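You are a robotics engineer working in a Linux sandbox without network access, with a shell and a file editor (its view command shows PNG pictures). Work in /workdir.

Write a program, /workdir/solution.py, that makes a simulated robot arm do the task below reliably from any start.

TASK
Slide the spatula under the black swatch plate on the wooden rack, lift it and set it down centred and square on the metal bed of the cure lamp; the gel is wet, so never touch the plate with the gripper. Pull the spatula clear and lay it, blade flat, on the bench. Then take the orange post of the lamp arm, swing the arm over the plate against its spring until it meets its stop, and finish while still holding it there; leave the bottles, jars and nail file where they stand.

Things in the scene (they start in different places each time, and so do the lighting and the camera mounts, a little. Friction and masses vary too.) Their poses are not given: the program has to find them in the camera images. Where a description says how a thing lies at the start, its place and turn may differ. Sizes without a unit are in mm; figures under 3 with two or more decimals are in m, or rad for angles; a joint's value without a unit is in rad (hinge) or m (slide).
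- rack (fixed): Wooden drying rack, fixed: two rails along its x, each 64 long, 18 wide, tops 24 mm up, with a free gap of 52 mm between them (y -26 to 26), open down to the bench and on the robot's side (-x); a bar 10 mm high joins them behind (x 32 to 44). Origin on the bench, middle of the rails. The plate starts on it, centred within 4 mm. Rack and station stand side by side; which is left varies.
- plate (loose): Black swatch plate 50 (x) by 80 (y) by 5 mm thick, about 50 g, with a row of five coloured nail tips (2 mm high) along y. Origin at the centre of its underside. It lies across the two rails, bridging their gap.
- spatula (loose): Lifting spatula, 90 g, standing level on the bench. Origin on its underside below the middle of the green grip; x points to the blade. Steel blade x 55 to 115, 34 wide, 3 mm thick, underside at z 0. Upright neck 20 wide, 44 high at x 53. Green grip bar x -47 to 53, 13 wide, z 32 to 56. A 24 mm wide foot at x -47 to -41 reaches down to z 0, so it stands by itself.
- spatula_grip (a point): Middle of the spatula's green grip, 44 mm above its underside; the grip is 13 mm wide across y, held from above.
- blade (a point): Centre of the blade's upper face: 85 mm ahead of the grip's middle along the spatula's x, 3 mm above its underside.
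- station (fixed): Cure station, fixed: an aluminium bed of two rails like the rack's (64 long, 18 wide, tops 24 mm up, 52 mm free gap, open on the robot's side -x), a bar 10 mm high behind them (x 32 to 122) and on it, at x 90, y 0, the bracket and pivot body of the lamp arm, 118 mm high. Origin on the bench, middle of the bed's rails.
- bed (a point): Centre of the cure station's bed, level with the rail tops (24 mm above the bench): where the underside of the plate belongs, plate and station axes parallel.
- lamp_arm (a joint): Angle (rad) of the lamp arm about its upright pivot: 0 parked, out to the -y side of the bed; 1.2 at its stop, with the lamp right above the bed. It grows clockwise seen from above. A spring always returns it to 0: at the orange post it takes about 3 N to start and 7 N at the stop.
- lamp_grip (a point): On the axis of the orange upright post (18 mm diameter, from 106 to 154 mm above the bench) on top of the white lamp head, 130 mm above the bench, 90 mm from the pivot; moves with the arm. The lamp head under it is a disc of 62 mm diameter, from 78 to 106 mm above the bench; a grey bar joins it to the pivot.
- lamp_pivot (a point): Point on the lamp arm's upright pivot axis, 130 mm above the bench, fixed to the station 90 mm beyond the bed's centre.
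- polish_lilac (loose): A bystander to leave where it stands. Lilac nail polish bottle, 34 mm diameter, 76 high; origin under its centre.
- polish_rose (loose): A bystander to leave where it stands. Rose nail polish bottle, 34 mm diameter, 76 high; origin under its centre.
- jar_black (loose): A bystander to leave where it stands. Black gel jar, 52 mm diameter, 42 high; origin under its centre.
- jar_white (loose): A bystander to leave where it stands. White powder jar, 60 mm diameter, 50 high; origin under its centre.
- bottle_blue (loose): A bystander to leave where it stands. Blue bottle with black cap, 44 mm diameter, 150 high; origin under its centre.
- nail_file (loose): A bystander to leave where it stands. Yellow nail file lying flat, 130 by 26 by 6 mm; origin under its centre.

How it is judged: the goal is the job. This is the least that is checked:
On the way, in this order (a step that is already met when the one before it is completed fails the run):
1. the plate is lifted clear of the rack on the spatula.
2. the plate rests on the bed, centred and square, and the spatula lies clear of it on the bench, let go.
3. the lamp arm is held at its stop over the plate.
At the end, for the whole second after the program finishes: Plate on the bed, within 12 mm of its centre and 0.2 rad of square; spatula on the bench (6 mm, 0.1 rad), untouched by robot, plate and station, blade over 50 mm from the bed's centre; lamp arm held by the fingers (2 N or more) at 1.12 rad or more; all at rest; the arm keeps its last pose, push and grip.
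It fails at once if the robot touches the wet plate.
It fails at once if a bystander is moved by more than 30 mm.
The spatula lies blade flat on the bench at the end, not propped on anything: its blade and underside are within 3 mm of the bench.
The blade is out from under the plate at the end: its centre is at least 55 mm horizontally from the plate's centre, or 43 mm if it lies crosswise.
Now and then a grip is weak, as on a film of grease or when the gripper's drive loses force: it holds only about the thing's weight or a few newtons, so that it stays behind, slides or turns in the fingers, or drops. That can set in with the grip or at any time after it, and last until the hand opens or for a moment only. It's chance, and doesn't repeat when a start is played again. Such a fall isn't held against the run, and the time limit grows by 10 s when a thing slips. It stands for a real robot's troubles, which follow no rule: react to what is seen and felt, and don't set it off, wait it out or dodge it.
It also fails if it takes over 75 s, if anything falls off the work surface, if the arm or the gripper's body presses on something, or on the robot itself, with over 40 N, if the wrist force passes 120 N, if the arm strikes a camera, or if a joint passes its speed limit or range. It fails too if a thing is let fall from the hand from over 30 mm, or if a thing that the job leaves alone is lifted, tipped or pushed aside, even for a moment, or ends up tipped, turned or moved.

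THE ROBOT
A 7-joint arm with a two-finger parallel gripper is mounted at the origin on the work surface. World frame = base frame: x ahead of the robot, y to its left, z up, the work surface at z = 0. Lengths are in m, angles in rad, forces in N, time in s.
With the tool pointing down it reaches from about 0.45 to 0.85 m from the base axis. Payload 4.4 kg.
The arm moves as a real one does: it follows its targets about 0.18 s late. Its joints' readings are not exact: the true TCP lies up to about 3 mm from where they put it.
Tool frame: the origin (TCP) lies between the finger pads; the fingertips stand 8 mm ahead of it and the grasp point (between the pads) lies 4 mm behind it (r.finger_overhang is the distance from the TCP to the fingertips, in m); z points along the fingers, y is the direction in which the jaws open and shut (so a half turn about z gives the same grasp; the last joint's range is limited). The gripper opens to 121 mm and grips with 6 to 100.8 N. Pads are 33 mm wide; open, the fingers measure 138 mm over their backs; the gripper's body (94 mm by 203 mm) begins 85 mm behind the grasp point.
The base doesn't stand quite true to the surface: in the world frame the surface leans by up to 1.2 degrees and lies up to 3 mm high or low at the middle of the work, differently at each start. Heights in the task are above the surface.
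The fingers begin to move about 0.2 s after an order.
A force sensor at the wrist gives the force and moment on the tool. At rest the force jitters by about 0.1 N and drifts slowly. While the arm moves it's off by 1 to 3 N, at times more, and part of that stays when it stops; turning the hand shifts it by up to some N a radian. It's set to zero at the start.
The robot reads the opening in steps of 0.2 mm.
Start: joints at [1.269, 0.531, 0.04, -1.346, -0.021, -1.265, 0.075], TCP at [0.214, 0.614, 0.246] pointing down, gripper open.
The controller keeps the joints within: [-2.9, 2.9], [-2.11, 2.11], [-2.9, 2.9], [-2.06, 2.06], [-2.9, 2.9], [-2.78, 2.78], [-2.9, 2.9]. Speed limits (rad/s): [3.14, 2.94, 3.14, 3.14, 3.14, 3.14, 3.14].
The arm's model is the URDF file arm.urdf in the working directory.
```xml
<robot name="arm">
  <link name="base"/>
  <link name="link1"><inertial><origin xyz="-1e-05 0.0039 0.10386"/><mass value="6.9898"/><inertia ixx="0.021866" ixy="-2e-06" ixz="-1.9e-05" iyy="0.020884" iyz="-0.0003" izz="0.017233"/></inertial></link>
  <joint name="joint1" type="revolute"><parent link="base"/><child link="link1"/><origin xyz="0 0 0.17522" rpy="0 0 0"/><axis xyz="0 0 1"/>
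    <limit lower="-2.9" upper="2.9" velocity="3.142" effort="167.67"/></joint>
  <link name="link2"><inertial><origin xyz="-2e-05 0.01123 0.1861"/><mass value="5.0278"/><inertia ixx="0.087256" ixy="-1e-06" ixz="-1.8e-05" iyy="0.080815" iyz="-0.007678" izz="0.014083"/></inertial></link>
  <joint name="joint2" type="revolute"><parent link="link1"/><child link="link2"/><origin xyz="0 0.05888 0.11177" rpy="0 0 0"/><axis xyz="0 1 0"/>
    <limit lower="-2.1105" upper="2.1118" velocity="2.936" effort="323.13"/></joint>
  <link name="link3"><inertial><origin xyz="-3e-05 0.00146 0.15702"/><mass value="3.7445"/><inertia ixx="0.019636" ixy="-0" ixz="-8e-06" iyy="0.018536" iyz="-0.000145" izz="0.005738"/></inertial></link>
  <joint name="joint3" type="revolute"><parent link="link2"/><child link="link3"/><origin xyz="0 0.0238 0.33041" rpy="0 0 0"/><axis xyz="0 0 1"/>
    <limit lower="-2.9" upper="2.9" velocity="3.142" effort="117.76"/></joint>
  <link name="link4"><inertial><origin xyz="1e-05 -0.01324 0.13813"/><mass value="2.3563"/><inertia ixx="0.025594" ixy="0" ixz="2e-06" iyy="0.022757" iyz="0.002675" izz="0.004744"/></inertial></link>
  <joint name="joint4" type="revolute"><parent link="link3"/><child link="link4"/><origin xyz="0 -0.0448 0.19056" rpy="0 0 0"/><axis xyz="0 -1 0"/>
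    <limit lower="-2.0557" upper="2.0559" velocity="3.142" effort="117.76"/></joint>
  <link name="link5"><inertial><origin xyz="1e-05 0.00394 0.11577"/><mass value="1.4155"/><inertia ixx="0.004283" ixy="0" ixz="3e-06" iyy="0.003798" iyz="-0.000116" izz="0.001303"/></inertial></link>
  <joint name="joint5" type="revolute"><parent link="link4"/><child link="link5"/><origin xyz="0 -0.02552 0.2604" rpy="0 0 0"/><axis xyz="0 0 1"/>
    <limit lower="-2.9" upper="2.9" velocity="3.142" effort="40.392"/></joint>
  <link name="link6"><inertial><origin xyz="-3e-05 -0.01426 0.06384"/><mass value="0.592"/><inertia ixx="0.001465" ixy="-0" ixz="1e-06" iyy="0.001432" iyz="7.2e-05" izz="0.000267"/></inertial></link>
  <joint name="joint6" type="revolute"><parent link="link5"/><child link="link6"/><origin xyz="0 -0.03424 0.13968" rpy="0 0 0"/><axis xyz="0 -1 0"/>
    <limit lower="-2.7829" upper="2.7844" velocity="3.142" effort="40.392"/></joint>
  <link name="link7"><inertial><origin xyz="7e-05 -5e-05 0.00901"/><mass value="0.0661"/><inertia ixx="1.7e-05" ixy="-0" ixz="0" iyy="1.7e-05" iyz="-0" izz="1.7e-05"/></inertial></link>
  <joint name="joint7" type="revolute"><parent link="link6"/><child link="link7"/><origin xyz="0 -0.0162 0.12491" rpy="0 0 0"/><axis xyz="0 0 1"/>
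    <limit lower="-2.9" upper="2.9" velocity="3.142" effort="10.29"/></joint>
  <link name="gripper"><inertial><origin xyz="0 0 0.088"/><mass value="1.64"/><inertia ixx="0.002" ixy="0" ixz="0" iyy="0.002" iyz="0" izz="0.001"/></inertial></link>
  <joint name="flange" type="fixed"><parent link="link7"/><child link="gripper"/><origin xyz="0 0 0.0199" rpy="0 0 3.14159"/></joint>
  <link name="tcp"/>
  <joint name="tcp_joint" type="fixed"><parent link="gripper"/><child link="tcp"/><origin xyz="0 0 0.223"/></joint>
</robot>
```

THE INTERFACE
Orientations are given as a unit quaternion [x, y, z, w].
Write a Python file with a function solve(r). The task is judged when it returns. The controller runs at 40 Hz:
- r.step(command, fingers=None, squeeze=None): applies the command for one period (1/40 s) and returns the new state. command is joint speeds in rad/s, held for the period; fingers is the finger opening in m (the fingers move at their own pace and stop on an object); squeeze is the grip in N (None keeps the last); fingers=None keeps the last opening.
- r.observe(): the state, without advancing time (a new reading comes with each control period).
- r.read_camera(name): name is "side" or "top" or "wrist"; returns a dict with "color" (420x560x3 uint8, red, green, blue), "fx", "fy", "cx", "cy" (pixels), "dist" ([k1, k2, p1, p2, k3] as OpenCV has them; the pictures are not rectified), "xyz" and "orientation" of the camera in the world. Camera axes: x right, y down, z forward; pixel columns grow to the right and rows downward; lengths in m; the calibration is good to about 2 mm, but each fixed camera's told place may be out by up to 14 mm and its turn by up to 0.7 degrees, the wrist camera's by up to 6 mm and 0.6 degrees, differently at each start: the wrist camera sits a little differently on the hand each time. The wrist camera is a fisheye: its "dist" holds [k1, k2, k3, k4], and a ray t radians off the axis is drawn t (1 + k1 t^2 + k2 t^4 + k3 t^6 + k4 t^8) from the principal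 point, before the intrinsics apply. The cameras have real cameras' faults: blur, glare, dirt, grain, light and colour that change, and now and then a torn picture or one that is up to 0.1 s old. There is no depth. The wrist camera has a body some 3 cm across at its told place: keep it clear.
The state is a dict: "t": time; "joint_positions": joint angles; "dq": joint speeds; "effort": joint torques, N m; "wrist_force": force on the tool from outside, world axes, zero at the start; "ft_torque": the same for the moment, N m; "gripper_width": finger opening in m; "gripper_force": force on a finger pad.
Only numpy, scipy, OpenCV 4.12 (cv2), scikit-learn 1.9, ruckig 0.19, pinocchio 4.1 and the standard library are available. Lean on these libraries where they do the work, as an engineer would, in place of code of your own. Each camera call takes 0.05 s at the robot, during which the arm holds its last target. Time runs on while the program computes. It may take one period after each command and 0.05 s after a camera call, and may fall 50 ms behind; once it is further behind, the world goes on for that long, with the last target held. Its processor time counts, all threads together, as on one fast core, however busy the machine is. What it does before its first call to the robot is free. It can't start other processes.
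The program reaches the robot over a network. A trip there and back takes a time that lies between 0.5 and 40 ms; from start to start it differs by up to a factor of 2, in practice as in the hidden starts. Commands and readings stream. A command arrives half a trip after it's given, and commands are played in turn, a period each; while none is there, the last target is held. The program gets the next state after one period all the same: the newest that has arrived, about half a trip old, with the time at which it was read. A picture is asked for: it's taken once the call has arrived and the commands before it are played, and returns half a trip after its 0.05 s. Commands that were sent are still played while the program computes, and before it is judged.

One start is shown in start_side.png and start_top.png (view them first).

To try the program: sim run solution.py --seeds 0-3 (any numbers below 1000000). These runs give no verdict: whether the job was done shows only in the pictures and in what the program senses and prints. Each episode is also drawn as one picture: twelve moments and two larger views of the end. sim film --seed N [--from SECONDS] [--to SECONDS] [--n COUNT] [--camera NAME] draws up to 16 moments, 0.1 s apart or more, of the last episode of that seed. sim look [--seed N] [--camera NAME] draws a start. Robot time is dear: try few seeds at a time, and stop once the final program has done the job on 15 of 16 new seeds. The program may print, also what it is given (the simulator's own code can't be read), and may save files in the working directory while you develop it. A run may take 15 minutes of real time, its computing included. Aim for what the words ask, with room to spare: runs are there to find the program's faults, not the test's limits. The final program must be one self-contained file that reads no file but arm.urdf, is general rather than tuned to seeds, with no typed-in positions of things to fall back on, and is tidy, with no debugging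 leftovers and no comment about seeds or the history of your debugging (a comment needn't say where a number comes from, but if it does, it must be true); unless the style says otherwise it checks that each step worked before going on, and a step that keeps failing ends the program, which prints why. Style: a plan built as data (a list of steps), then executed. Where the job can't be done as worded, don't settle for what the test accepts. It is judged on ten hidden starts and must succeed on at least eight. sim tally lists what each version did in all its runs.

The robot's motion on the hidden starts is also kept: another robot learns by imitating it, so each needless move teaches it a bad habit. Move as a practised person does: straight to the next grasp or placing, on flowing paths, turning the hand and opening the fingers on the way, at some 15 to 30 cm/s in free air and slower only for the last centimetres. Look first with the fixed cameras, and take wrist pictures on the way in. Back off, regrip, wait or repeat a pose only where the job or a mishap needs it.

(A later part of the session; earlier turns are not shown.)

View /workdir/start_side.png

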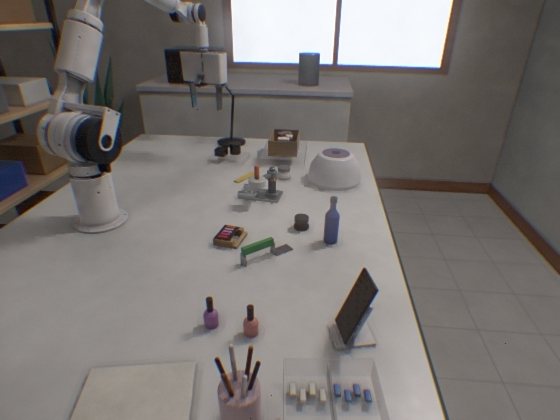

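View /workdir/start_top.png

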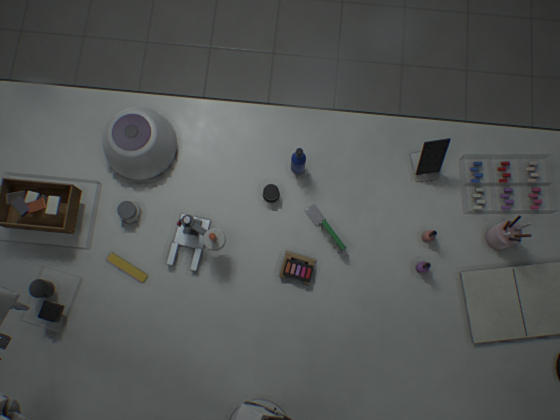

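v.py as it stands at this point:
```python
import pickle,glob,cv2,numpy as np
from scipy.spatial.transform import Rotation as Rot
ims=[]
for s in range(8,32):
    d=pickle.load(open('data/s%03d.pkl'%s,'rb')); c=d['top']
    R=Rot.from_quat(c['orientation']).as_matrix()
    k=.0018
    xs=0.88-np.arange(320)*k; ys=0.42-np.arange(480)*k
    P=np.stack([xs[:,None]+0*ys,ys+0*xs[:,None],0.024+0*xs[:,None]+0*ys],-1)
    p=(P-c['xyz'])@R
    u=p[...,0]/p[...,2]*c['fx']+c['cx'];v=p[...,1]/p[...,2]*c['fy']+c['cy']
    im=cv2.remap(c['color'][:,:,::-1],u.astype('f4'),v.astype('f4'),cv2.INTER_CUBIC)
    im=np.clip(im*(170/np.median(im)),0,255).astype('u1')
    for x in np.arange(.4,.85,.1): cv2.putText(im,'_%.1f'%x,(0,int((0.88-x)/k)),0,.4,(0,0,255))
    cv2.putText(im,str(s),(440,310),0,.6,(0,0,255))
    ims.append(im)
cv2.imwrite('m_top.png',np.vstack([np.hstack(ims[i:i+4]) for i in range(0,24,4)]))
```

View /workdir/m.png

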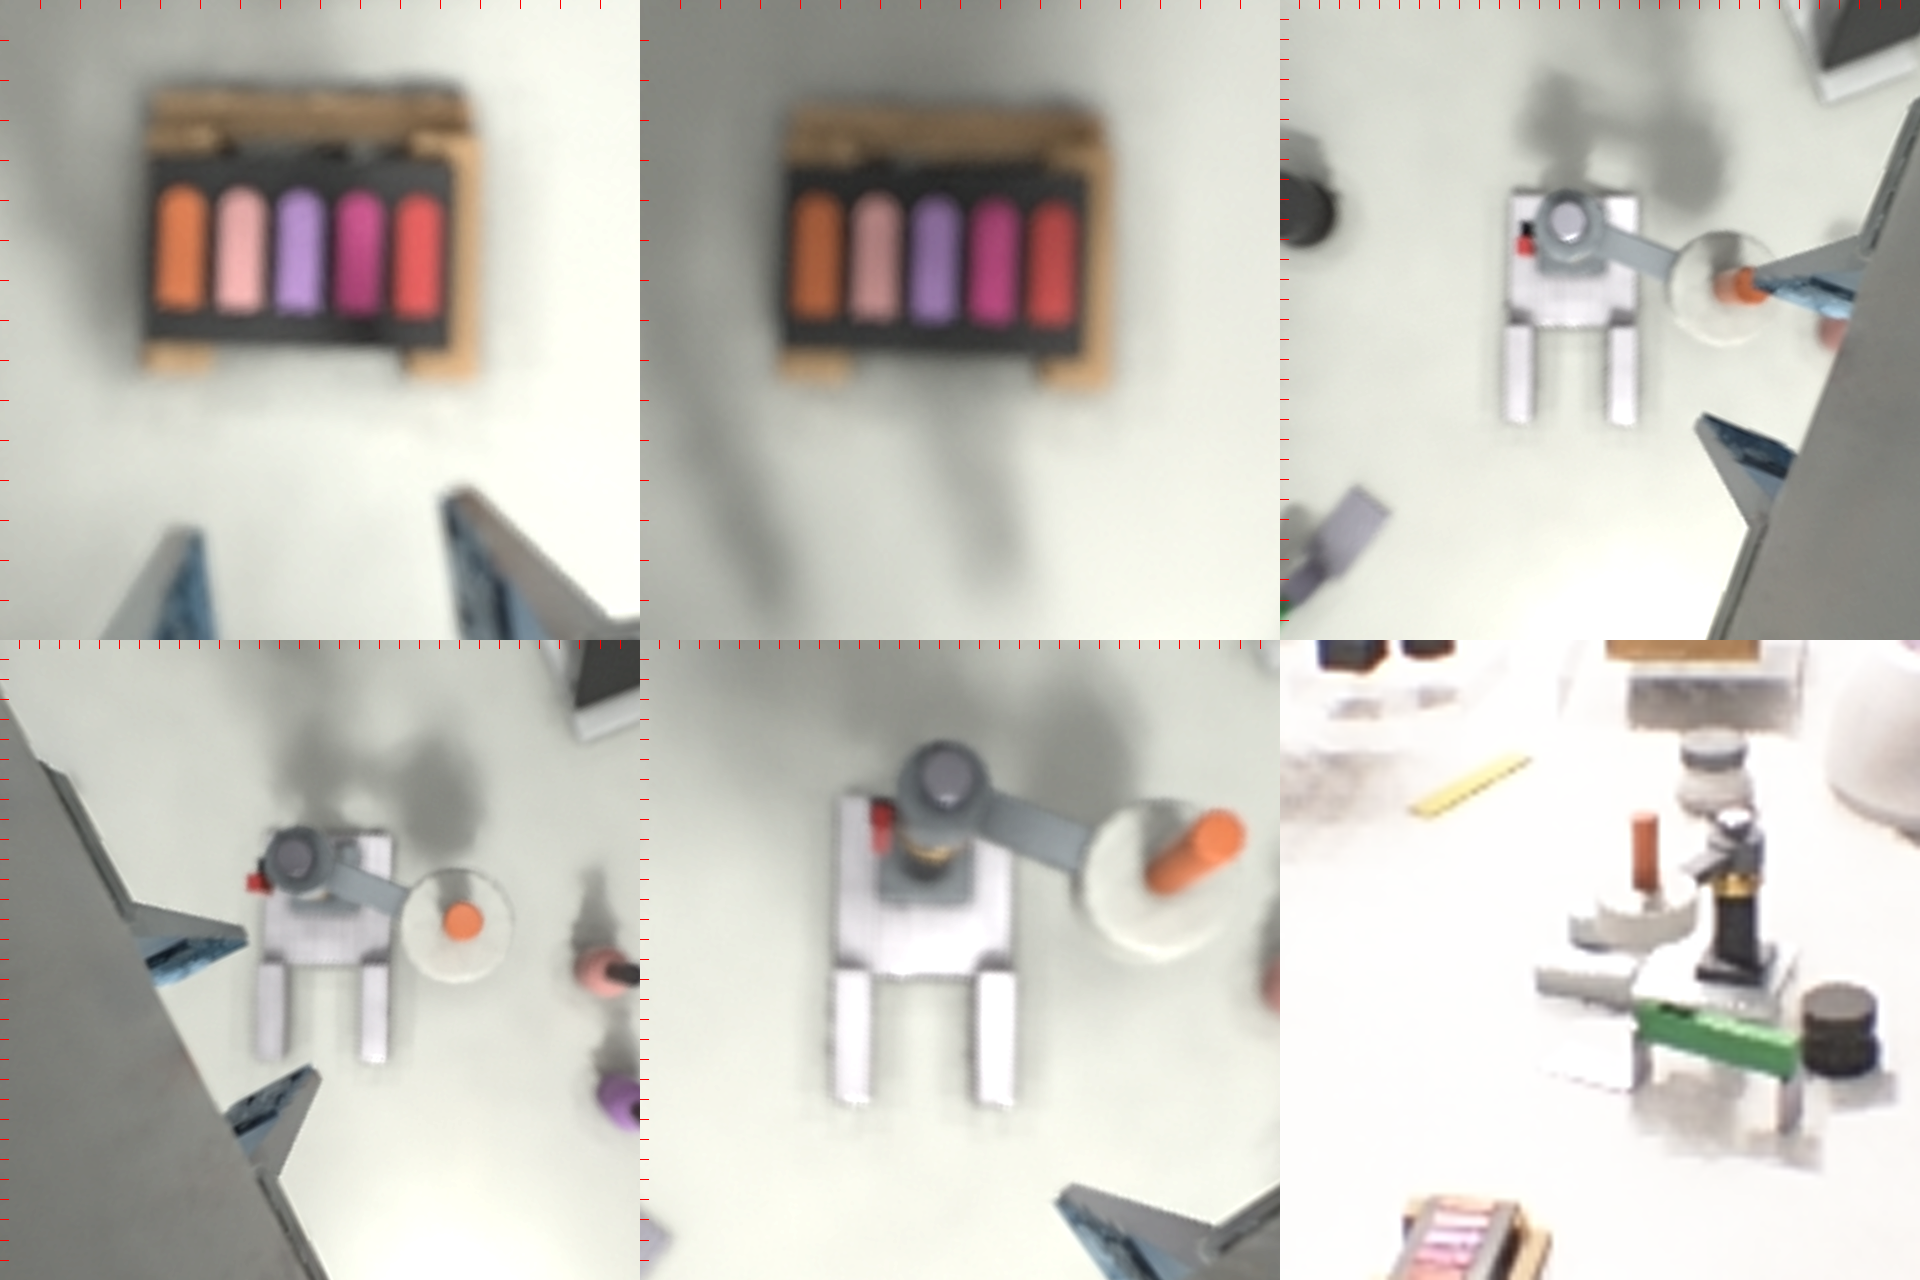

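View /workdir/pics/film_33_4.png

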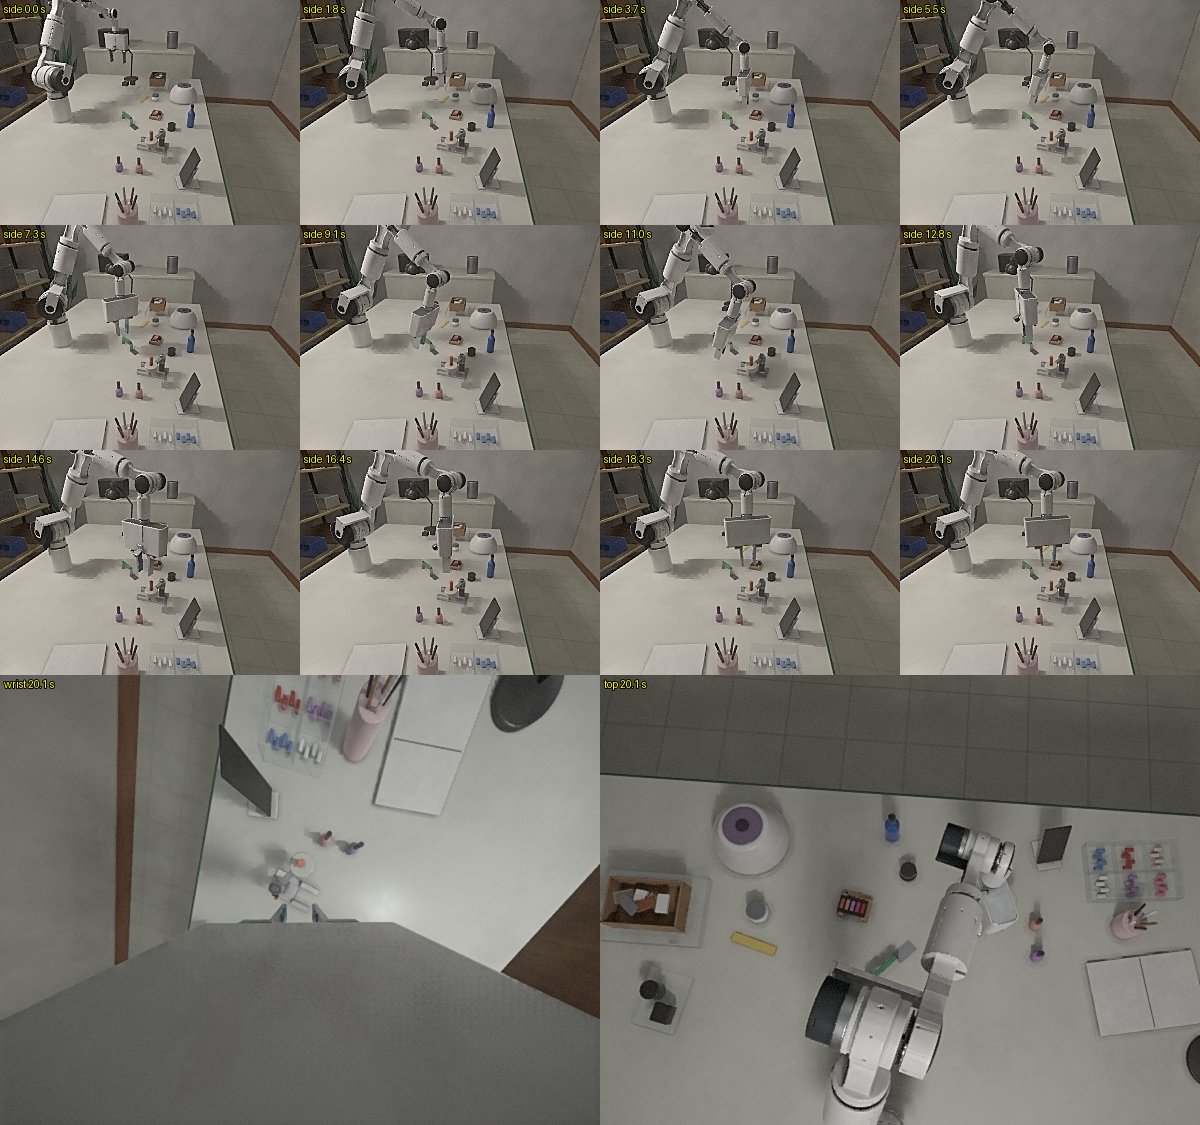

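```bash
cd /workdir; mkdir -p src; cat > src/a_head.py <<'E'
"""Move the wet swatch plate to the cure lamp with the spatula, then swing the lamp over it.

Scene   finds the things in the pictures by fitting their edges, and keeps their poses, the lean
        of the bench and the errors of the camera mounts in one Kalman filter.
Arm     plays overlapping strokes of the hand as joint speeds.
Planner picks grasps and routes that the arm can reach and that clear everything.
Job     holds the steps; PLAN, at the end of the file, lists them and solve() executes the list.
"""
import itertools
from collections import namedtuple

import cv2
import numpy as np
import pinocchio as pin

cv2.setNumThreads(1)
MM = 1e-3
DT = 1 / 40


class StepFailed(Exception):
    """A step did not have the effect it should have."""


class Slipped(StepFailed):
    """The spatula is no longer held the way it was taken."""


def pose(x=0.0, y=0.0, z=0.0, yaw=0.0, pitch=0.0, roll=0.0):
    return pin.SE3(pin.rpy.rpyToMatrix(roll, pitch, yaw), np.array([x, y, z], float))


def coords(T):
    """The inverse of pose(): x, y, z, yaw, pitch, roll."""
    return np.r_[T.translation, pin.rpy.matrixToRpy(T.rotation)[::-1]]


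def apply(T, points):
    return points @ T.rotation.T + T.translation


def wrap(angle):
    return (angle + np.pi) % (2 * np.pi) - np.pi


# ------------------------------------------------------------------ shapes (sizes in mm)

# A cue weighs log(red, green, blue) so that the part stands out from what surrounds it.
GREY = (0.0, 0.0, 0.0)                    # no cue: any change of colour counts as an edge
GREEN = (-1.0, 1.6, -0.6)
ORANGE = (1.3, -0.3, -1.0)
BLACK = (-0.4, -0.3, -0.3)
LACQUER = (0.9, 0.0, 0.2)
PINK = (1.0, -1.6, 0.6)
BLUE = (-0.8, -0.5, 1.3)

Prism = namedtuple("Prism", "outline bottom top cue thin")


def box(x0, x1, y0, y1, bottom, top, cue=GREY, thin=False):
    return Prism([(x0, y0), (x1, y0), (x1, y1), (x0, y1)], bottom, top, cue, thin)


def disc(x, y, radius, bottom, top, cue=GREY, thin=True):
    a = np.arange(16) * np.pi / 8
    return Prism(np.c_[x + radius * np.cos(a), y + radius * np.sin(a)], bottom, top, cue, thin)


def nail_tip(y):
    outline = [(-15, -5.5), (13, -5.5), (17, -2), (17, 2), (13, 5.5), (-15, 5.5)]
    return Prism(np.array(outline) + (0, y), 5, 7, LACQUER, True)


class Shape:
    """Upright convex prisms, with their faces and points along their edges. Of a coloured or
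    thin part only the outline is looked for in a picture; a part whose cue is None only hides."""

    def __init__(self, *prisms, spacing=5.0):
        planes, self.first_plane, rows, boxes = [], [], [], []
        up = np.array([0.0, 0.0, 1.0])
        for part in prisms:
            low = np.c_[part.outline, np.full(len(part.outline), float(part.bottom))]
            high = low + up * (part.top - part.bottom)
            sides = np.cross(np.roll(low, -1, 0) - low, up)
            sides /= np.linalg.norm(sides, axis=1, keepdims=True)
            boxes.append([low.min(0), high.max(0)])
            self.first_plane.append(len(planes))
            planes += [[*n, n @ p] for n, p in zip([*sides, up, -up], [*low, high[0], low[0]])]
            kind = [*(part.cue or GREY), part.cue is not None, part.thin or part.cue != GREY]
            for i in range(len(low)):
                j = (i + 1) % len(low)
                for a, b, n1, n2 in ((low[i], low[j], sides[i], -up), (high[i], high[j], sides[i], up),
                                     (low[j], high[j], sides[i], sides[j])):
                    length = np.linalg.norm(b - a)
                    count = max(1, round(length / spacing))
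                    rows += [[*(a + (b - a) * (k + 0.5) / count) * MM, *(b - a) / length, *n1, *n2, *kind]
                             for k in range(count)]
        rows = np.array(rows)
        self.planes = np.array(planes) * [1, 1, 1, MM]
        self.boxes = np.array(boxes) * MM
        self.point, self.along, self.face1, self.face2, self.cue = np.split(rows[:, :15], 5, axis=1)
        self.shown, self.outline_only = rows[:, 15] > 0, rows[:, 16] > 0
        self.centre = self.point[self.shown].mean(0) if self.shown.any() else self.point.mean(0)
        cells = np.round(self.point / (14 * MM))
        self.cloud = self.point[np.unique(cells, axis=0, return_index=True)[1]]

    def hides(self, eye, points):
        """Which of the points lie behind this shape, seen from eye."""
        normal, offset = self.planes[:, :3], self.planes[:, 3] - 0.2 * MM
        rate = normal @ (points - eye).T
        t = (offset - normal @ eye)[:, None] / np.where(np.abs(rate) < 1e-9, 1e-9, rate)
        enter = np.maximum.reduceat(np.where(rate <= -1e-9, t, 0.0), self.first_plane)
        leave = np.minimum.reduceat(np.where(rate > -1e-9, t, 1.0), self.first_plane)
        return (enter < np.minimum(leave, 1.0)).any(0)


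RAIL_TOP = 24 * MM
BLADE_TOP = 3 * MM
LAMP_RADIUS = 90 * MM
LAMP_STOP = 1.2
PIVOT = pose(x=LAMP_RADIUS)


def rails(cue):
    return box(-32, 32, 26, 44, 0, 24, cue), box(-32, 32, -44, -26, 0, 24, cue)


SHAPES = {
    "rack": Shape(*rails(ORANGE), box(32, 44, -44, 44, 0, 10, ORANGE)),
    "plate": Shape(box(-25, 25, -40, 40, 0, 5, BLACK), *map(nail_tip, (-30, -15, 0, 15, 30))),
    "spatula": Shape(box(55, 115, -17, 17, 0, 3, thin=True), box(51, 55, -10, 10, 0, 44, thin=True),
                     box(-47, 53, -6.5, 6.5, 32, 56, GREEN), box(-47, -41, -12, 12, 0, 32, thin=True),
                     spacing=4.0),
    "station": Shape(*rails(GREY), box(32, 122, -44, 44, 0, 10, thin=True),
                     box(68, 112, -22, 22, 10, 18, None), disc(90, 0, 16, 18, 90, None),
                     disc(90, 0, 18, 90, 112), disc(90, 0, 10, 112, 118, None),
                     box(74, 96, 24, 36, 10, 100, None)),
    # The lamp's frame lies on the bench under the pivot, its x pointing from the post to the pivot.
    "lamp": Shape(disc(-90, 0, 31, 78, 106), disc(-90, 0, 9, 106, 154, ORANGE),
                  box(-59, -18, -10, 10, 96, 106, thin=True)),
}
POST_MIDDLE = np.array([-LAMP_RADIUS, 0, 130 * MM])
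GRIP_MIDDLE = np.array([3, 0, 48]) * MM
JAR = Shape(disc(0, 0, 28, 0, 44, None))
BOTTLE = Shape(disc(0, 0, 24, 0, 152, None))


def lamp_at(angle):
    return PIVOT * pose(yaw=LAMP_STOP - angle)


E
cat > src/b_scene.py <<'E'
# ------------------------------------------------------------------ seeing

class View:
    """One picture, as smoothed log colour and its gradients, with its lens."""

    def __init__(self, camera, shot, opening):
        self.camera, self.opening = camera, opening
        self.told = pin.XYZQUATToSE3(np.r_[shot["xyz"], shot["orientation"]])
        self.K = np.array([[shot["fx"], 0, shot["cx"]], [0, shot["fy"], shot["cy"]], [0, 0, 1.0]])
        self.dist = np.asarray(shot["dist"], float)
        colour = shot["color"]
        white = np.maximum(np.median(colour[100:250:6, 140:420:6].reshape(-1, 3), 0), 10)
        table = np.log(np.arange(256)[:, None] / white + 0.25).astype(np.float32)
        self.log = cv2.GaussianBlur(cv2.LUT(colour, table[:, None]), (5, 5), 0.9 if camera == "wrist" else 0.6)
        self.slope = [cv2.Sobel(self.log, cv2.CV_32F, dx, 1 - dx, scale=1 / 8) for dx in (1, 0)]
        self.size = np.array(colour.shape[1::-1])

    def project(self, points):
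        """Pixels of points in the camera's frame, and their derivatives by those points."""
        args = points.reshape(-1, 1, 3), np.zeros(3), np.zeros(3), self.K, self.dist
        fisheye = self.camera == "wrist"
        pixels, jacobian = (cv2.fisheye.projectPoints if fisheye else cv2.projectPoints)(*args)
        return pixels.reshape(-1, 2), (jacobian[:, 11:14] if fisheye else jacobian[:, 3:6]).reshape(-1, 2, 3)

    def rays(self, pixels):
        undistort = cv2.fisheye.undistortPoints if self.camera == "wrist" else cv2.undistortPoints
        flat = undistort(np.asarray(pixels, float).reshape(-1, 1, 2), self.K, self.dist).reshape(-1, 2)
        return np.c_[flat, np.ones(len(flat))]

    def response(self, edges, offsets):
        """How strongly the picture shows each edge at pixel offsets (1 or n, m, 2) from its place."""
        where = (edges.pixel[:, None] + offsets).astype(np.float32)
        gx, gy = (cv2.remap(g, where, None, cv2.INTER_LINEAR) for g in self.slope)
        nx, ny = edges.normal.astype(np.float32).T[:, :, None, None]
        inward = -(gx * nx + gy * ny)
        coloured = np.maximum(inward @ edges.cue.astype(np.float32)[:, :, None], 0)[..., 0]
        plain = np.sqrt(np.einsum("nmc,nmc->nm", inward, inward))
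        return np.where(edges.cue.any(1)[:, None], coloured, plain)

    def hand(self):
        """What the hand hides from the wrist camera."""
        half = round(self.opening / MM / 2)
        if half not in HAND_MASKS:
            HAND_MASKS[half] = Shape(box(-27, 27, -105, 105, -200, -89, None), spacing=1e3,
                                     *(box(-20, 20, y - 8, y + 8, -89, 10, None) for y in (half + 6, -half - 6)))
        return HAND_MASKS[half]


HAND_MASKS = {}
Edges = namedtuple("Edges", "pixel normal cue jacobian share")
Fit = namedtuple("Fit", "shift information support surprise")
EDGE_CONTRAST = 0.05                      # a response of this size counts as half an edge
MIN_EDGES = 20


def spread(xy, z, yaw, tilt):
    """Standard deviations in a twist's order, from mm and degrees."""
    return np.r_[np.array([xy, xy, z]) * MM, np.radians([tilt, tilt, yaw])]


class Scene:
    """A tree of frames with one error-state Kalman filter over all their poses."""

    FRAMES = ("bench", "top", "hand", "wrist", "rack", "station", "lamp", "spatula", "plate")

    def __init__(self):
        self.slot = {name: slice(6 * i, 6 * i + 6) for i, name in enumerate(self.FRAMES)}
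        self.P = np.zeros((6 * len(self.FRAMES),) * 2)
        self.parent, self.local = {}, {}
        self.bystanders = []
        self.put("bench", None, pose(), spread(0, 2, 0, 0.6))
        pivot = pose(x=-0.55).action        # the bench leans about the middle of the work
        self.P[self.slot["bench"], self.slot["bench"]] = \
            np.linalg.inv(pivot) @ self.P[self.slot["bench"], self.slot["bench"]] @ np.linalg.inv(pivot).T

    def put(self, name, parent, local, sigma):
        """Place a frame afresh, forgetting what was known of it."""
        s = self.slot[name]
        self.parent[name], self.local[name] = parent, local
        self.P[s, :] = self.P[:, s] = 0
        self.P[s, s] = np.diag(sigma ** 2)

    def loosen(self, name, sigma):
        self.P[self.slot[name], self.slot[name]] += np.diag(sigma ** 2)

    def attach(self, name, parent, sigma, **fixed):
        """Let a frame ride on another from now on, which fixes some of its coordinates."""
        s = self.slot[name]
        F = np.eye(len(self.P))
        F[s] = self.sensitivity(parent, name)
        place = dict(zip(("x", "y", "z", "yaw", "pitch", "roll"), coords(self.between(parent, name))))
        for i, key in enumerate(("x", "y", "z", "roll", "pitch", "yaw")):
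            if key in fixed:
                F[s.start + i] = 0
        self.parent[name], self.local[name] = parent, pose(**{**place, **fixed})
        self.P = F @ self.P @ F.T
        self.loosen(name, sigma)

    def world(self, name):
        return pose() if name is None else self.world(self.parent[name]) * self.local[name]

    def between(self, base, name):
        return self.world(base).actInv(self.world(name))

    def sensitivity(self, base, name):
        """Derivative of the pose of name, seen from base, by the filter's state."""
        A = np.zeros((6, len(self.P)))
        for frame, sign in ((name, 1), (base, -1)):
            while frame is not None:
                A[:, self.slot[frame]] += sign * self.between(name, frame).action
                frame = self.parent[frame]
        return A

    def edges(self, view, name, hidden=True):
        """The points on a thing's edges that the camera should see."""
        shape, T = SHAPES[name], self.between(view.camera, name)
        eye = T.inverse().translation
        sight = eye - shape.point
        front1, front2 = (np.einsum("ij,ij->i", sight, f) > 0 for f in (shape.face1, shape.face2))
        index = np.flatnonzero(shape.shown & np.where(shape.outline_only, front1 != front2, front1 | front2))
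        index = index[~shape.hides(eye, shape.point[index])]
        total = len(index)
        index = index[apply(T, shape.point[index])[:, 2] > 0.03]
        others = {other: SHAPES[other] for other in SHAPES if hidden and other != name and other in self.local}
        if view.camera == "wrist":
            others["hand"] = view.hand()
        for other, blocker in others.items():
            B = self.between(other, name)
            if len(index) and np.linalg.norm(B.translation) < 0.3:
                index = index[~blocker.hides(apply(B, eye), apply(B, shape.point[index]))]
        if len(index) < MIN_EDGES:
            return None
        points = shape.point[index]
        pixel, derivative = view.project(apply(T, points))
        derivative = derivative @ T.rotation
        tangent = np.einsum("nij,nj->ni", derivative, shape.along[index])
        length = np.linalg.norm(tangent, axis=1)
        normal = tangent[:, ::-1] * [1, -1] / np.maximum(length, 1e-9)[:, None]
        push = np.einsum("ni,nij->nj", normal, derivative)
        outward = np.sign(np.einsum("nj,nj->n", push, shape.face1[index] + shape.face2[index]))[:, None]
        normal, push = normal * outward, push * outward
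        keep = (length > 0.4 * np.linalg.norm(push, axis=1)) & ((pixel > 6) & (pixel < view.size - 6)).all(1)
        if keep.sum() < MIN_EDGES:
            return None
        return Edges(pixel[keep], normal[keep], shape.cue[index][keep],
                     np.c_[push, np.cross(points, push)][keep], keep.sum() / total)

    def match(self, view, name, edges, S):
        """The likeliest shift of the whole outline in the picture: its score, and the twist for it."""
        centre, T = SHAPES[name].centre, self.between(view.camera, name)
        G = view.project(apply(T, centre))[1][0] @ T.rotation @ np.c_[np.eye(3), -pin.skew(centre)]
        C = G @ S @ G.T + 0.25 * np.eye(2)
        reach = np.minimum(3 * np.sqrt(np.diag(C)) + 1, 45)
        step = max(1.0, reach.max() / 12)
        shifts = np.stack(np.meshgrid(*(np.arange(-(r // step), r // step + 1) * step for r in reach)), -1)
        shifts = shifts.reshape(-1, 2)
        stride = 1 + len(edges.pixel) * len(shifts) // 40000
        response = view.response(Edges(*(a[::stride] for a in edges[:4]), edges.share), shifts[None])
        score = (response / (response + EDGE_CONTRAST)).mean(0)
        gain = np.linalg.inv(C)
        best = np.argmax(score - 0.006 * np.einsum("mi,ij,mj->m", shifts, gain, shifts))
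        return score[best], S @ G.T @ gain @ shifts[best]

    def refine(self, view, name, S):
        """Fit a thing's edges to the picture, starting from its pose with covariance S."""
        edges = self.edges(view, name)
        if edges is None or edges.share < 0.3:
            return None
        shift, home = self.match(view, name, edges, S)[1], self.local[name]
        prior, reach = np.linalg.inv(S), np.arange(-6, 6.1, 0.5)
        for widths in ((3.0, 2.2), (1.8, 1.4, 1.2)):
            self.local[name], start = home * pin.exp6(shift), shift
            edges = self.edges(view, name)
            self.local[name] = home
            if edges is None:
                return None
            profile = view.response(edges, edges.normal[:, None] * reach[:, None])
            before, at, after = profile[:, :-2], profile[:, 1:-1], profile[:, 2:]
            strength = np.where((at >= before) & (at > after), at ** 2 / (at ** 2 + EDGE_CONTRAST ** 2), 0)
            peak = reach[1:-1] + 0.25 * (after - before) / np.maximum(2 * at - before - after, 1e-6)
            rows, J = np.arange(len(peak)), edges.jacobian
            for width in widths:
                miss = peak - (J @ (shift - start))[:, None]
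                weight = strength * np.exp(-0.5 * np.minimum((miss / width) ** 2, 50))
                best = np.argmax(weight * at ** 0.5, 1)
                weight = weight[rows, best]
                information = (J.T * weight) @ J / 1.5 ** 2
                pull = (J.T * weight) @ (np.clip(peak[rows, best], -7, 7) + J @ start) / 1.5 ** 2
                shift = np.linalg.solve(information + prior, pull)
        return Fit(shift, information, weight.mean(), shift @ prior @ shift)

    def measure(self, view, name, least_support=0.3):
        """Update the filter with a thing's edges. True if it was seen where it may be,
        False if it was not, None if it is out of sight."""
        A = self.sensitivity(view.camera, name)
        centre = SHAPES[name].centre
        eye = self.between(name, view.camera).translation - centre
        about = pose(*centre).action
        blur = np.diag(spread(2.5, 2.5, 0.4, 1.5) ** 2)
        blur[:3, :3] = blur[:3, :3] * (eye @ eye) + 0.015 ** 2 * np.outer(eye, eye)
        S = A @ self.P @ A.T + about @ blur @ about.T
        fit = self.refine(view, name, S)
        if fit is None:
            return None
        if fit.support < least_support or fit.surprise > 30:
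            return False
        prior = np.linalg.inv(S)
        gain = self.P @ A.T @ prior
        self.P = self.P - gain @ (S - np.linalg.inv(prior + fit.information)) @ gain.T
        self.P = (self.P + self.P.T) / 2
        step = gain @ fit.shift
        for frame in self.local:
            self.local[frame] = self.local[frame] * pin.exp6(step[self.slot[frame]])
        return True

    def on_bench(self, view, pixels, height):
        """Where the rays through some pixels are at a height above the bench."""
        T = self.between("bench", view.camera)
        rays = view.rays(pixels) @ T.rotation.T
        return T.translation + rays * ((height - T.translation[2]) / np.minimum(rays[:, 2], -1e-3))[:, None]

    def patches(self, view, image, height, count):
        """The strongest patches of a score image within the arm's range, as points on the bench."""
        image = cv2.GaussianBlur(image, (0, 0), 1.2)
        image -= np.median(image[::4, ::4])
        labels = cv2.connectedComponents((image > 0.12).astype(np.uint8))[1]
        found = []
        for label in np.argsort(-np.bincount(labels.ravel())[1:])[:40] + 1:
            rows, columns = np.nonzero(labels == label)
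            value = image[rows, columns]
            core = value > 0.5 * value.max()
            points = self.on_bench(view, np.c_[columns, rows][core], height)
            x, y, _ = points.mean(0)
            if 0.2 < x < 0.9 and abs(y) < 0.42:
                found.append((value.max() * min(core.sum(), 30) ** 0.5, points))
        return [points for _, points in sorted(found, key=lambda item: -item[0])[:count]]

    def choose(self, view, name, guesses, parts=()):
        """Put a thing at whichever guessed pose on the bench shows its edges best."""
        scored = []
        for guess in guesses:
            self.put(name, "bench", guess, spread(30, 0.2, 4, 0.1))
            scores = []
            for part in (name, *parts):
                edges = self.edges(view, part, hidden=False)
                S = np.diag(spread(2.5, 0.1, 0.1, 0.1) ** 2)
                scores.append(self.match(view, part, edges, S)[0] if edges else 0.0)
            scored.append(np.mean(scores))
        if not scored:
            raise StepFailed(f"the {name} is not to be seen")
        self.put(name, "bench", guesses[np.argmax(scored)], spread(4, 0.2, 3, 0.1))
        self.scored = scored
        # The guess came from this picture, so it shares the error of the camera's pose.
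        s = self.slot[name]
        F = np.eye(len(self.P))
        F[s] -= np.diag([1, 1, 0, 0, 0, 1]) @ self.sensitivity(view.camera, name)
        F[s, s] = np.eye(6)
        self.P = F @ self.P @ F.T

    def find_spatula(self, view):
        guesses = []
        for points in self.patches(view, view.log @ np.float32(GREEN), GRIP_MIDDLE[2], 2):
            middle = points.mean(0)
            axis = np.linalg.svd(points - middle, full_matrices=False)[2][0]
            ends = np.percentile((points - middle) @ axis, [1, 99])
            lacking = max(0.0, 0.1 - np.ptp(ends)) / 2
            slides = (0.0,) if lacking < 0.008 else (-lacking, 0.0, lacking)
            for sign, slide in itertools.product((1, -1), slides):
                x, y, _ = middle + axis * (ends.mean() + slide - sign * GRIP_MIDDLE[0])
                guesses.append(pose(x, y, yaw=np.arctan2(sign * axis[1], sign * axis[0])))
        self.choose(view, "spatula", guesses)

    def survey(self, view):
        """Find everything in the top camera's picture."""
        self.put("top", None, view.told, spread(8, 8, 0.4, 0.4))
        self.put("plate", "rack", pose(z=RAIL_TOP), spread(2.5, 0.1, 2, 0.1))
        self.put("lamp", "station", lamp_at(0), spread(0.1, 0.1, 0.5, 0.05))
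        pink = cv2.GaussianBlur(view.log @ np.float32(PINK), (0, 0), 2.0)
        self.choose(view, "rack", [pose(*points.mean(0)[:2], yaw=yaw) * pose(y=y)
                                   for points in self.patches(view, pink, RAIL_TOP + 0.007, 2)
                                   for yaw in np.arange(-0.36, 0.4, 0.12) for y in (0.005, 0.02)], ["plate"])
        post = apply(lamp_at(0), POST_MIDDLE)
        rack = self.local["rack"].translation
        posts = [points.mean(0) for points in self.patches(view, view.log @ np.float32(ORANGE), post[2], 8)]
        posts = [p for p in posts if np.linalg.norm((p - rack)[:2]) > 0.08][:3]
        self.choose(view, "station", [pose(*p[:2], yaw=yaw) * pose(*-post[:2])
                                      for p in posts for yaw in np.arange(-0.42, 0.45, 0.07)], ["lamp"])
        self.find_spatula(view)
        for name in ("plate", "rack", "station", "lamp", "spatula"):
            if not self.measure(view, name, 0.2) and name != "rack":
                raise StepFailed(f"the {name} is not to be seen")
        self.find_bystanders(view)

    def find_bystanders(self, view):
        """The black jar and the blue bottle: the bystanders that stand within the sweep of the work."""
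        self.bystanders = [(BOTTLE, pose(*points.mean(0)[:2]))
                           for points in self.patches(view, view.log @ np.float32(BLUE), 0.055, 1)]
        light = view.log.mean(2)
        solid = cv2.getStructuringElement(cv2.MORPH_ELLIPSE, (11, 11))
        dark = cv2.blur(light, (61, 61)) - cv2.morphologyEx(light, cv2.MORPH_CLOSE, solid)
        taken = [apply(self.between("bench", name), SHAPES[name].centre) for name in SHAPES]
        taken += [place.translation for _, place in self.bystanders]
        for points in self.patches(view, dark, 0.03, 6):
            middle = points.mean(0)
            if np.ptp(points, axis=0).max() < 0.075 and np.linalg.norm((taken - middle)[:, :2], axis=1).min() > 0.05:
                self.bystanders.append((JAR, pose(*middle[:2])))
                break


E
cat > dbg.py <<'E'
import numpy as np,cv2
def overlay(M,sc,view,color,scale=3,crop=None):
    im=np.clip(color[:,:,::-1]*(140/np.median(color[100:250,140:420])),0,255).astype('u1')
    im=cv2.resize(im,None,fx=scale,fy=scale,interpolation=cv2.INTER_CUBIC)
    for n in M.SHAPES:
        if n not in sc.local: continue
        e=sc.edges(view,n)
        if e is None: continue
        for p in e.pixel: cv2.circle(im,tuple(((p+.5)*scale).astype(int)),1,(0,255,255) if n in('plate','lamp') else (255,0,0) if n!='spatula' else (0,0,255),-1)
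    for sh,T in sc.bystanders:
        P=M.apply(sc.between(view.camera,'bench')*T,sh.cloud); P=P[P[:,2]>.03]
        if len(P):
            for p in view.project(P)[0]: cv2.circle(im,tuple(((p+.5)*scale).astype(int)),1,(0,255,0),-1)
    if crop: im=im[int(crop[0]*scale):int(crop[1]*scale),int(crop[2]*scale):int(crop[3]*scale)]
    return im
E
cat > t1.py <<'E'
import pickle,time,sys,numpy as np,cv2,types
M=types.ModuleType('M'); exec(open('src/a_head.py').read()+open('src/b_scene.py').read(),M.__dict__)
from dbg import *
np.set_printoptions(precision=2,suppress=True,linewidth=200)
fits=[]
o=M.Scene.refine
def rf(self,v,n,S):
    f=o(self,v,n,S); fits.append('%s %.2f/%.0f'%(n[:3],f.support,f.surprise) if f else n+' none'); return f
M.Scene.refine=rf
ims=[]
for s in range(32):
    d=pickle.load(open('data/s%03d.pkl'%s,'rb')); t=time.process_time(); fits.clear()
    v=M.View('top',d['top'],.12); sc=M.Scene()
    try: sc.survey(v)
    except M.StepFailed as e: print(e)
    print(s,'%.2f'%(time.process_time()-t),fits,np.array(sc.scored),len(sc.bystanders))
    ims.append(overlay(M,sc,v,d['top']['color'],2,(110,310,160,410)))
for k in (0,1): cv2.imwrite('m%d.png'%k,np.vstack([np.hstack(ims[i:i+4]) for i in range(16*k,16*k+16,4)]))
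E
OMP_NUM_THREADS=1 python t1.py
```

```text
0 0.26 ['pla 0.68/1', 'rac 0.46/2', 'sta 0.74/10', 'lam 0.68/4', 'spa 0.86/0'] [0.75 0.51 0.3  0.35] 2
1 0.23 ['pla 0.85/0', 'rac 0.72/1', 'sta 0.76/2', 'lam 0.75/1', 'spa 0.83/0'] [0.53 0.76] 2
2 0.25 ['pla 0.88/1', 'rac 0.70/1', 'sta 0.79/2', 'lam 0.64/1', 'spa 0.87/0'] [0.79 0.58 0.31 0.39] 2
3 0.23 ['pla 0.81/1', 'rac 0.68/1', 'sta 0.77/2', 'lam 0.72/1', 'spa 0.76/1'] [0.72 0.64] 2
4 0.23 ['pla 0.85/1', 'rac 0.75/3', 'sta 0.82/3', 'lam 0.59/2', 'spa 0.81/0'] [0.57 0.73 0.29 0.36] 2
5 0.23 ['pla 0.88/4', 'rac 0.66/2', 'sta 0.76/3', 'lam 0.75/0', 'spa 0.83/1'] [0.75 0.52 0.28 0.25 0.21 0.32 0.3  0.36] 2
6 0.25 ['pla 0.83/0', 'rac 0.65/1', 'sta 0.67/1', 'lam 0.70/2', 'spa 0.86/0'] [0.77 0.59] 2
7 0.23 ['pla 0.86/0', 'rac 0.69/1', 'sta 0.83/3', 'lam 0.73/1', 'spa 0.78/1'] [0.73 0.54 0.27 0.35] 2
8 0.23 ['pla 0.88/1', 'rac 0.74/0', 'sta 0.85/4', 'lam 0.63/0', 'spa 0.81/1'] [0.56 0.73 0.33 0.38] 2
9 0.25 ['pla 0.88/1', 'rac 0.70/0', 'sta 0.79/2', 'lam 0.79/0', 'spa 0.87/0'] [0.58 0.76 0.35 0.35 0.35 0.24 0.29 0.34] 2
10 0.28 ['pla 0.86/0', 'rac 0.73/3', 'sta 0.76/1', 'lam 0.68/1', 'spa 0.84/0'] [0.53 0.76 0.38 0.42] 2
11 0.22 ['pla 0.82/1', 'rac 0.69/1', 'sta 0.69/2', 'lam 0.59/1', 'spa 0.77/0'] [0.5  0.69] 2
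12 0.23 ['pla 0.83/1', 'rac 0.70/1', 'sta 0.76/3', 'lam 0.65/1', 'spa 0.75/1'] [0.6  0.71 0.28 0.37] 2
13 0.23 ['pla 0.89/0', 'rac 0.70/1', 'sta 0.82/2', 'lam 0.72/1', 'spa 0.65/1'] [0.62 0.6 ] 2
14 0.24 ['pla 0.83/1', 'rac 0.64/1', 'sta 0.77/3', 'lam 0.62/0', 'spa 0.80/1'] [0.55 0.73 0.25 0.21 0.18 0.36 0.36 0.36] 2
15 0.23 ['pla 0.82/1', 'rac 0.70/2', 'sta 0.83/4', 'lam 0.66/0', 'spa 0.66/1'] [0.61 0.5  0.31 0.38] 2
16 0.25 ['pla 0.85/1', 'rac 0.71/2', 'sta 0.77/4', 'lam 0.60/1', 'spa 0.79/1'] [0.73 0.61 0.28 0.33] 2
17 0.25 ['pla 0.85/0', 'rac 0.61/1', 'sta 0.79/2', 'lam 0.67/1', 'spa 0.88/0'] [0.81 0.56 0.28 0.35] 2
18 0.25 ['pla 0.85/0', 'rac 0.63/2', 'sta 0.70/5', 'lam 0.69/1', 'spa 0.86/0'] [0.57 0.77 0.33 0.4 ] 2
19 0.22 ['pla 0.85/1', 'rac 0.67/3', 'sta 0.77/1', 'lam 0.61/1', 'spa 0.83/1'] [0.54 0.73 0.3  0.34] 2
20 0.24 ['pla 0.82/0', 'rac 0.66/1', 'sta 0.68/4', 'lam 0.58/1', 'spa 0.80/0'] [0.54 0.75 0.28 0.32] 2
21 0.24 ['pla 0.81/1', 'rac 0.64/1', 'sta 0.77/1', 'lam 0.71/1', 'spa 0.72/2'] [0.61 0.52 0.27 0.34] 2
22 0.25 ['pla 0.85/1', 'rac 0.66/1', 'sta 0.82/2', 'lam 0.75/1', 'spa 0.69/7'] [0.38 0.34 0.27 0.48 0.51 0.4  0.34 0.28 0.22 0.14 0.21 0.27] 1
23 0.24 ['pla 0.82/1', 'rac 0.64/2', 'sta 0.89/1', 'lam 0.68/1', 'spa 0.72/1'] [0.52 0.64 0.28 0.35] 2
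24 0.24 ['pla 0.89/1', 'rac 0.72/1', 'sta 0.80/2', 'lam 0.70/0', 'spa 0.76/0'] [0.75 0.69] 2
25 0.24 ['pla 0.79/1', 'rac 0.70/2', 'sta 0.84/4', 'lam 0.68/1', 'spa 0.72/0'] [0.57 0.67 0.3  0.35 0.31 0.17 0.26 0.34] 2
26 0.23 ['pla 0.87/0', 'rac 0.65/3', 'sta 0.68/4', 'lam 0.62/1', 'spa 0.85/0'] [0.54 0.76 0.28 0.35] 2
27 0.24 ['pla 0.87/0', 'rac 0.67/1', 'sta 0.75/3', 'lam 0.67/1', 'spa 0.70/1'] [0.51 0.68 0.29 0.4 ] 1
28 0.23 ['pla 0.85/0', 'rac 0.68/1', 'sta 0.86/2', 'lam 0.69/1', 'spa 0.65/2'] [0.59 0.53] 2
29 0.24 ['pla 0.84/0', 'rac 0.64/4', 'sta 0.69/1', 'lam 0.66/2', 'spa 0.65/1'] [0.55 0.62 0.28 0.36] 2
30 0.23 ['pla 0.88/0', 'rac 0.67/2', 'sta 0.79/3', 'lam 0.67/2', 'spa 0.68/2'] [0.53 0.63 0.31 0.35] 2
31 0.24 ['pla 0.85/0', 'rac 0.67/1', 'sta 0.76/4', 'lam 0.64/1', 'spa 0.84/1'] [0.54 0.74 0.32 0.38] 2
```

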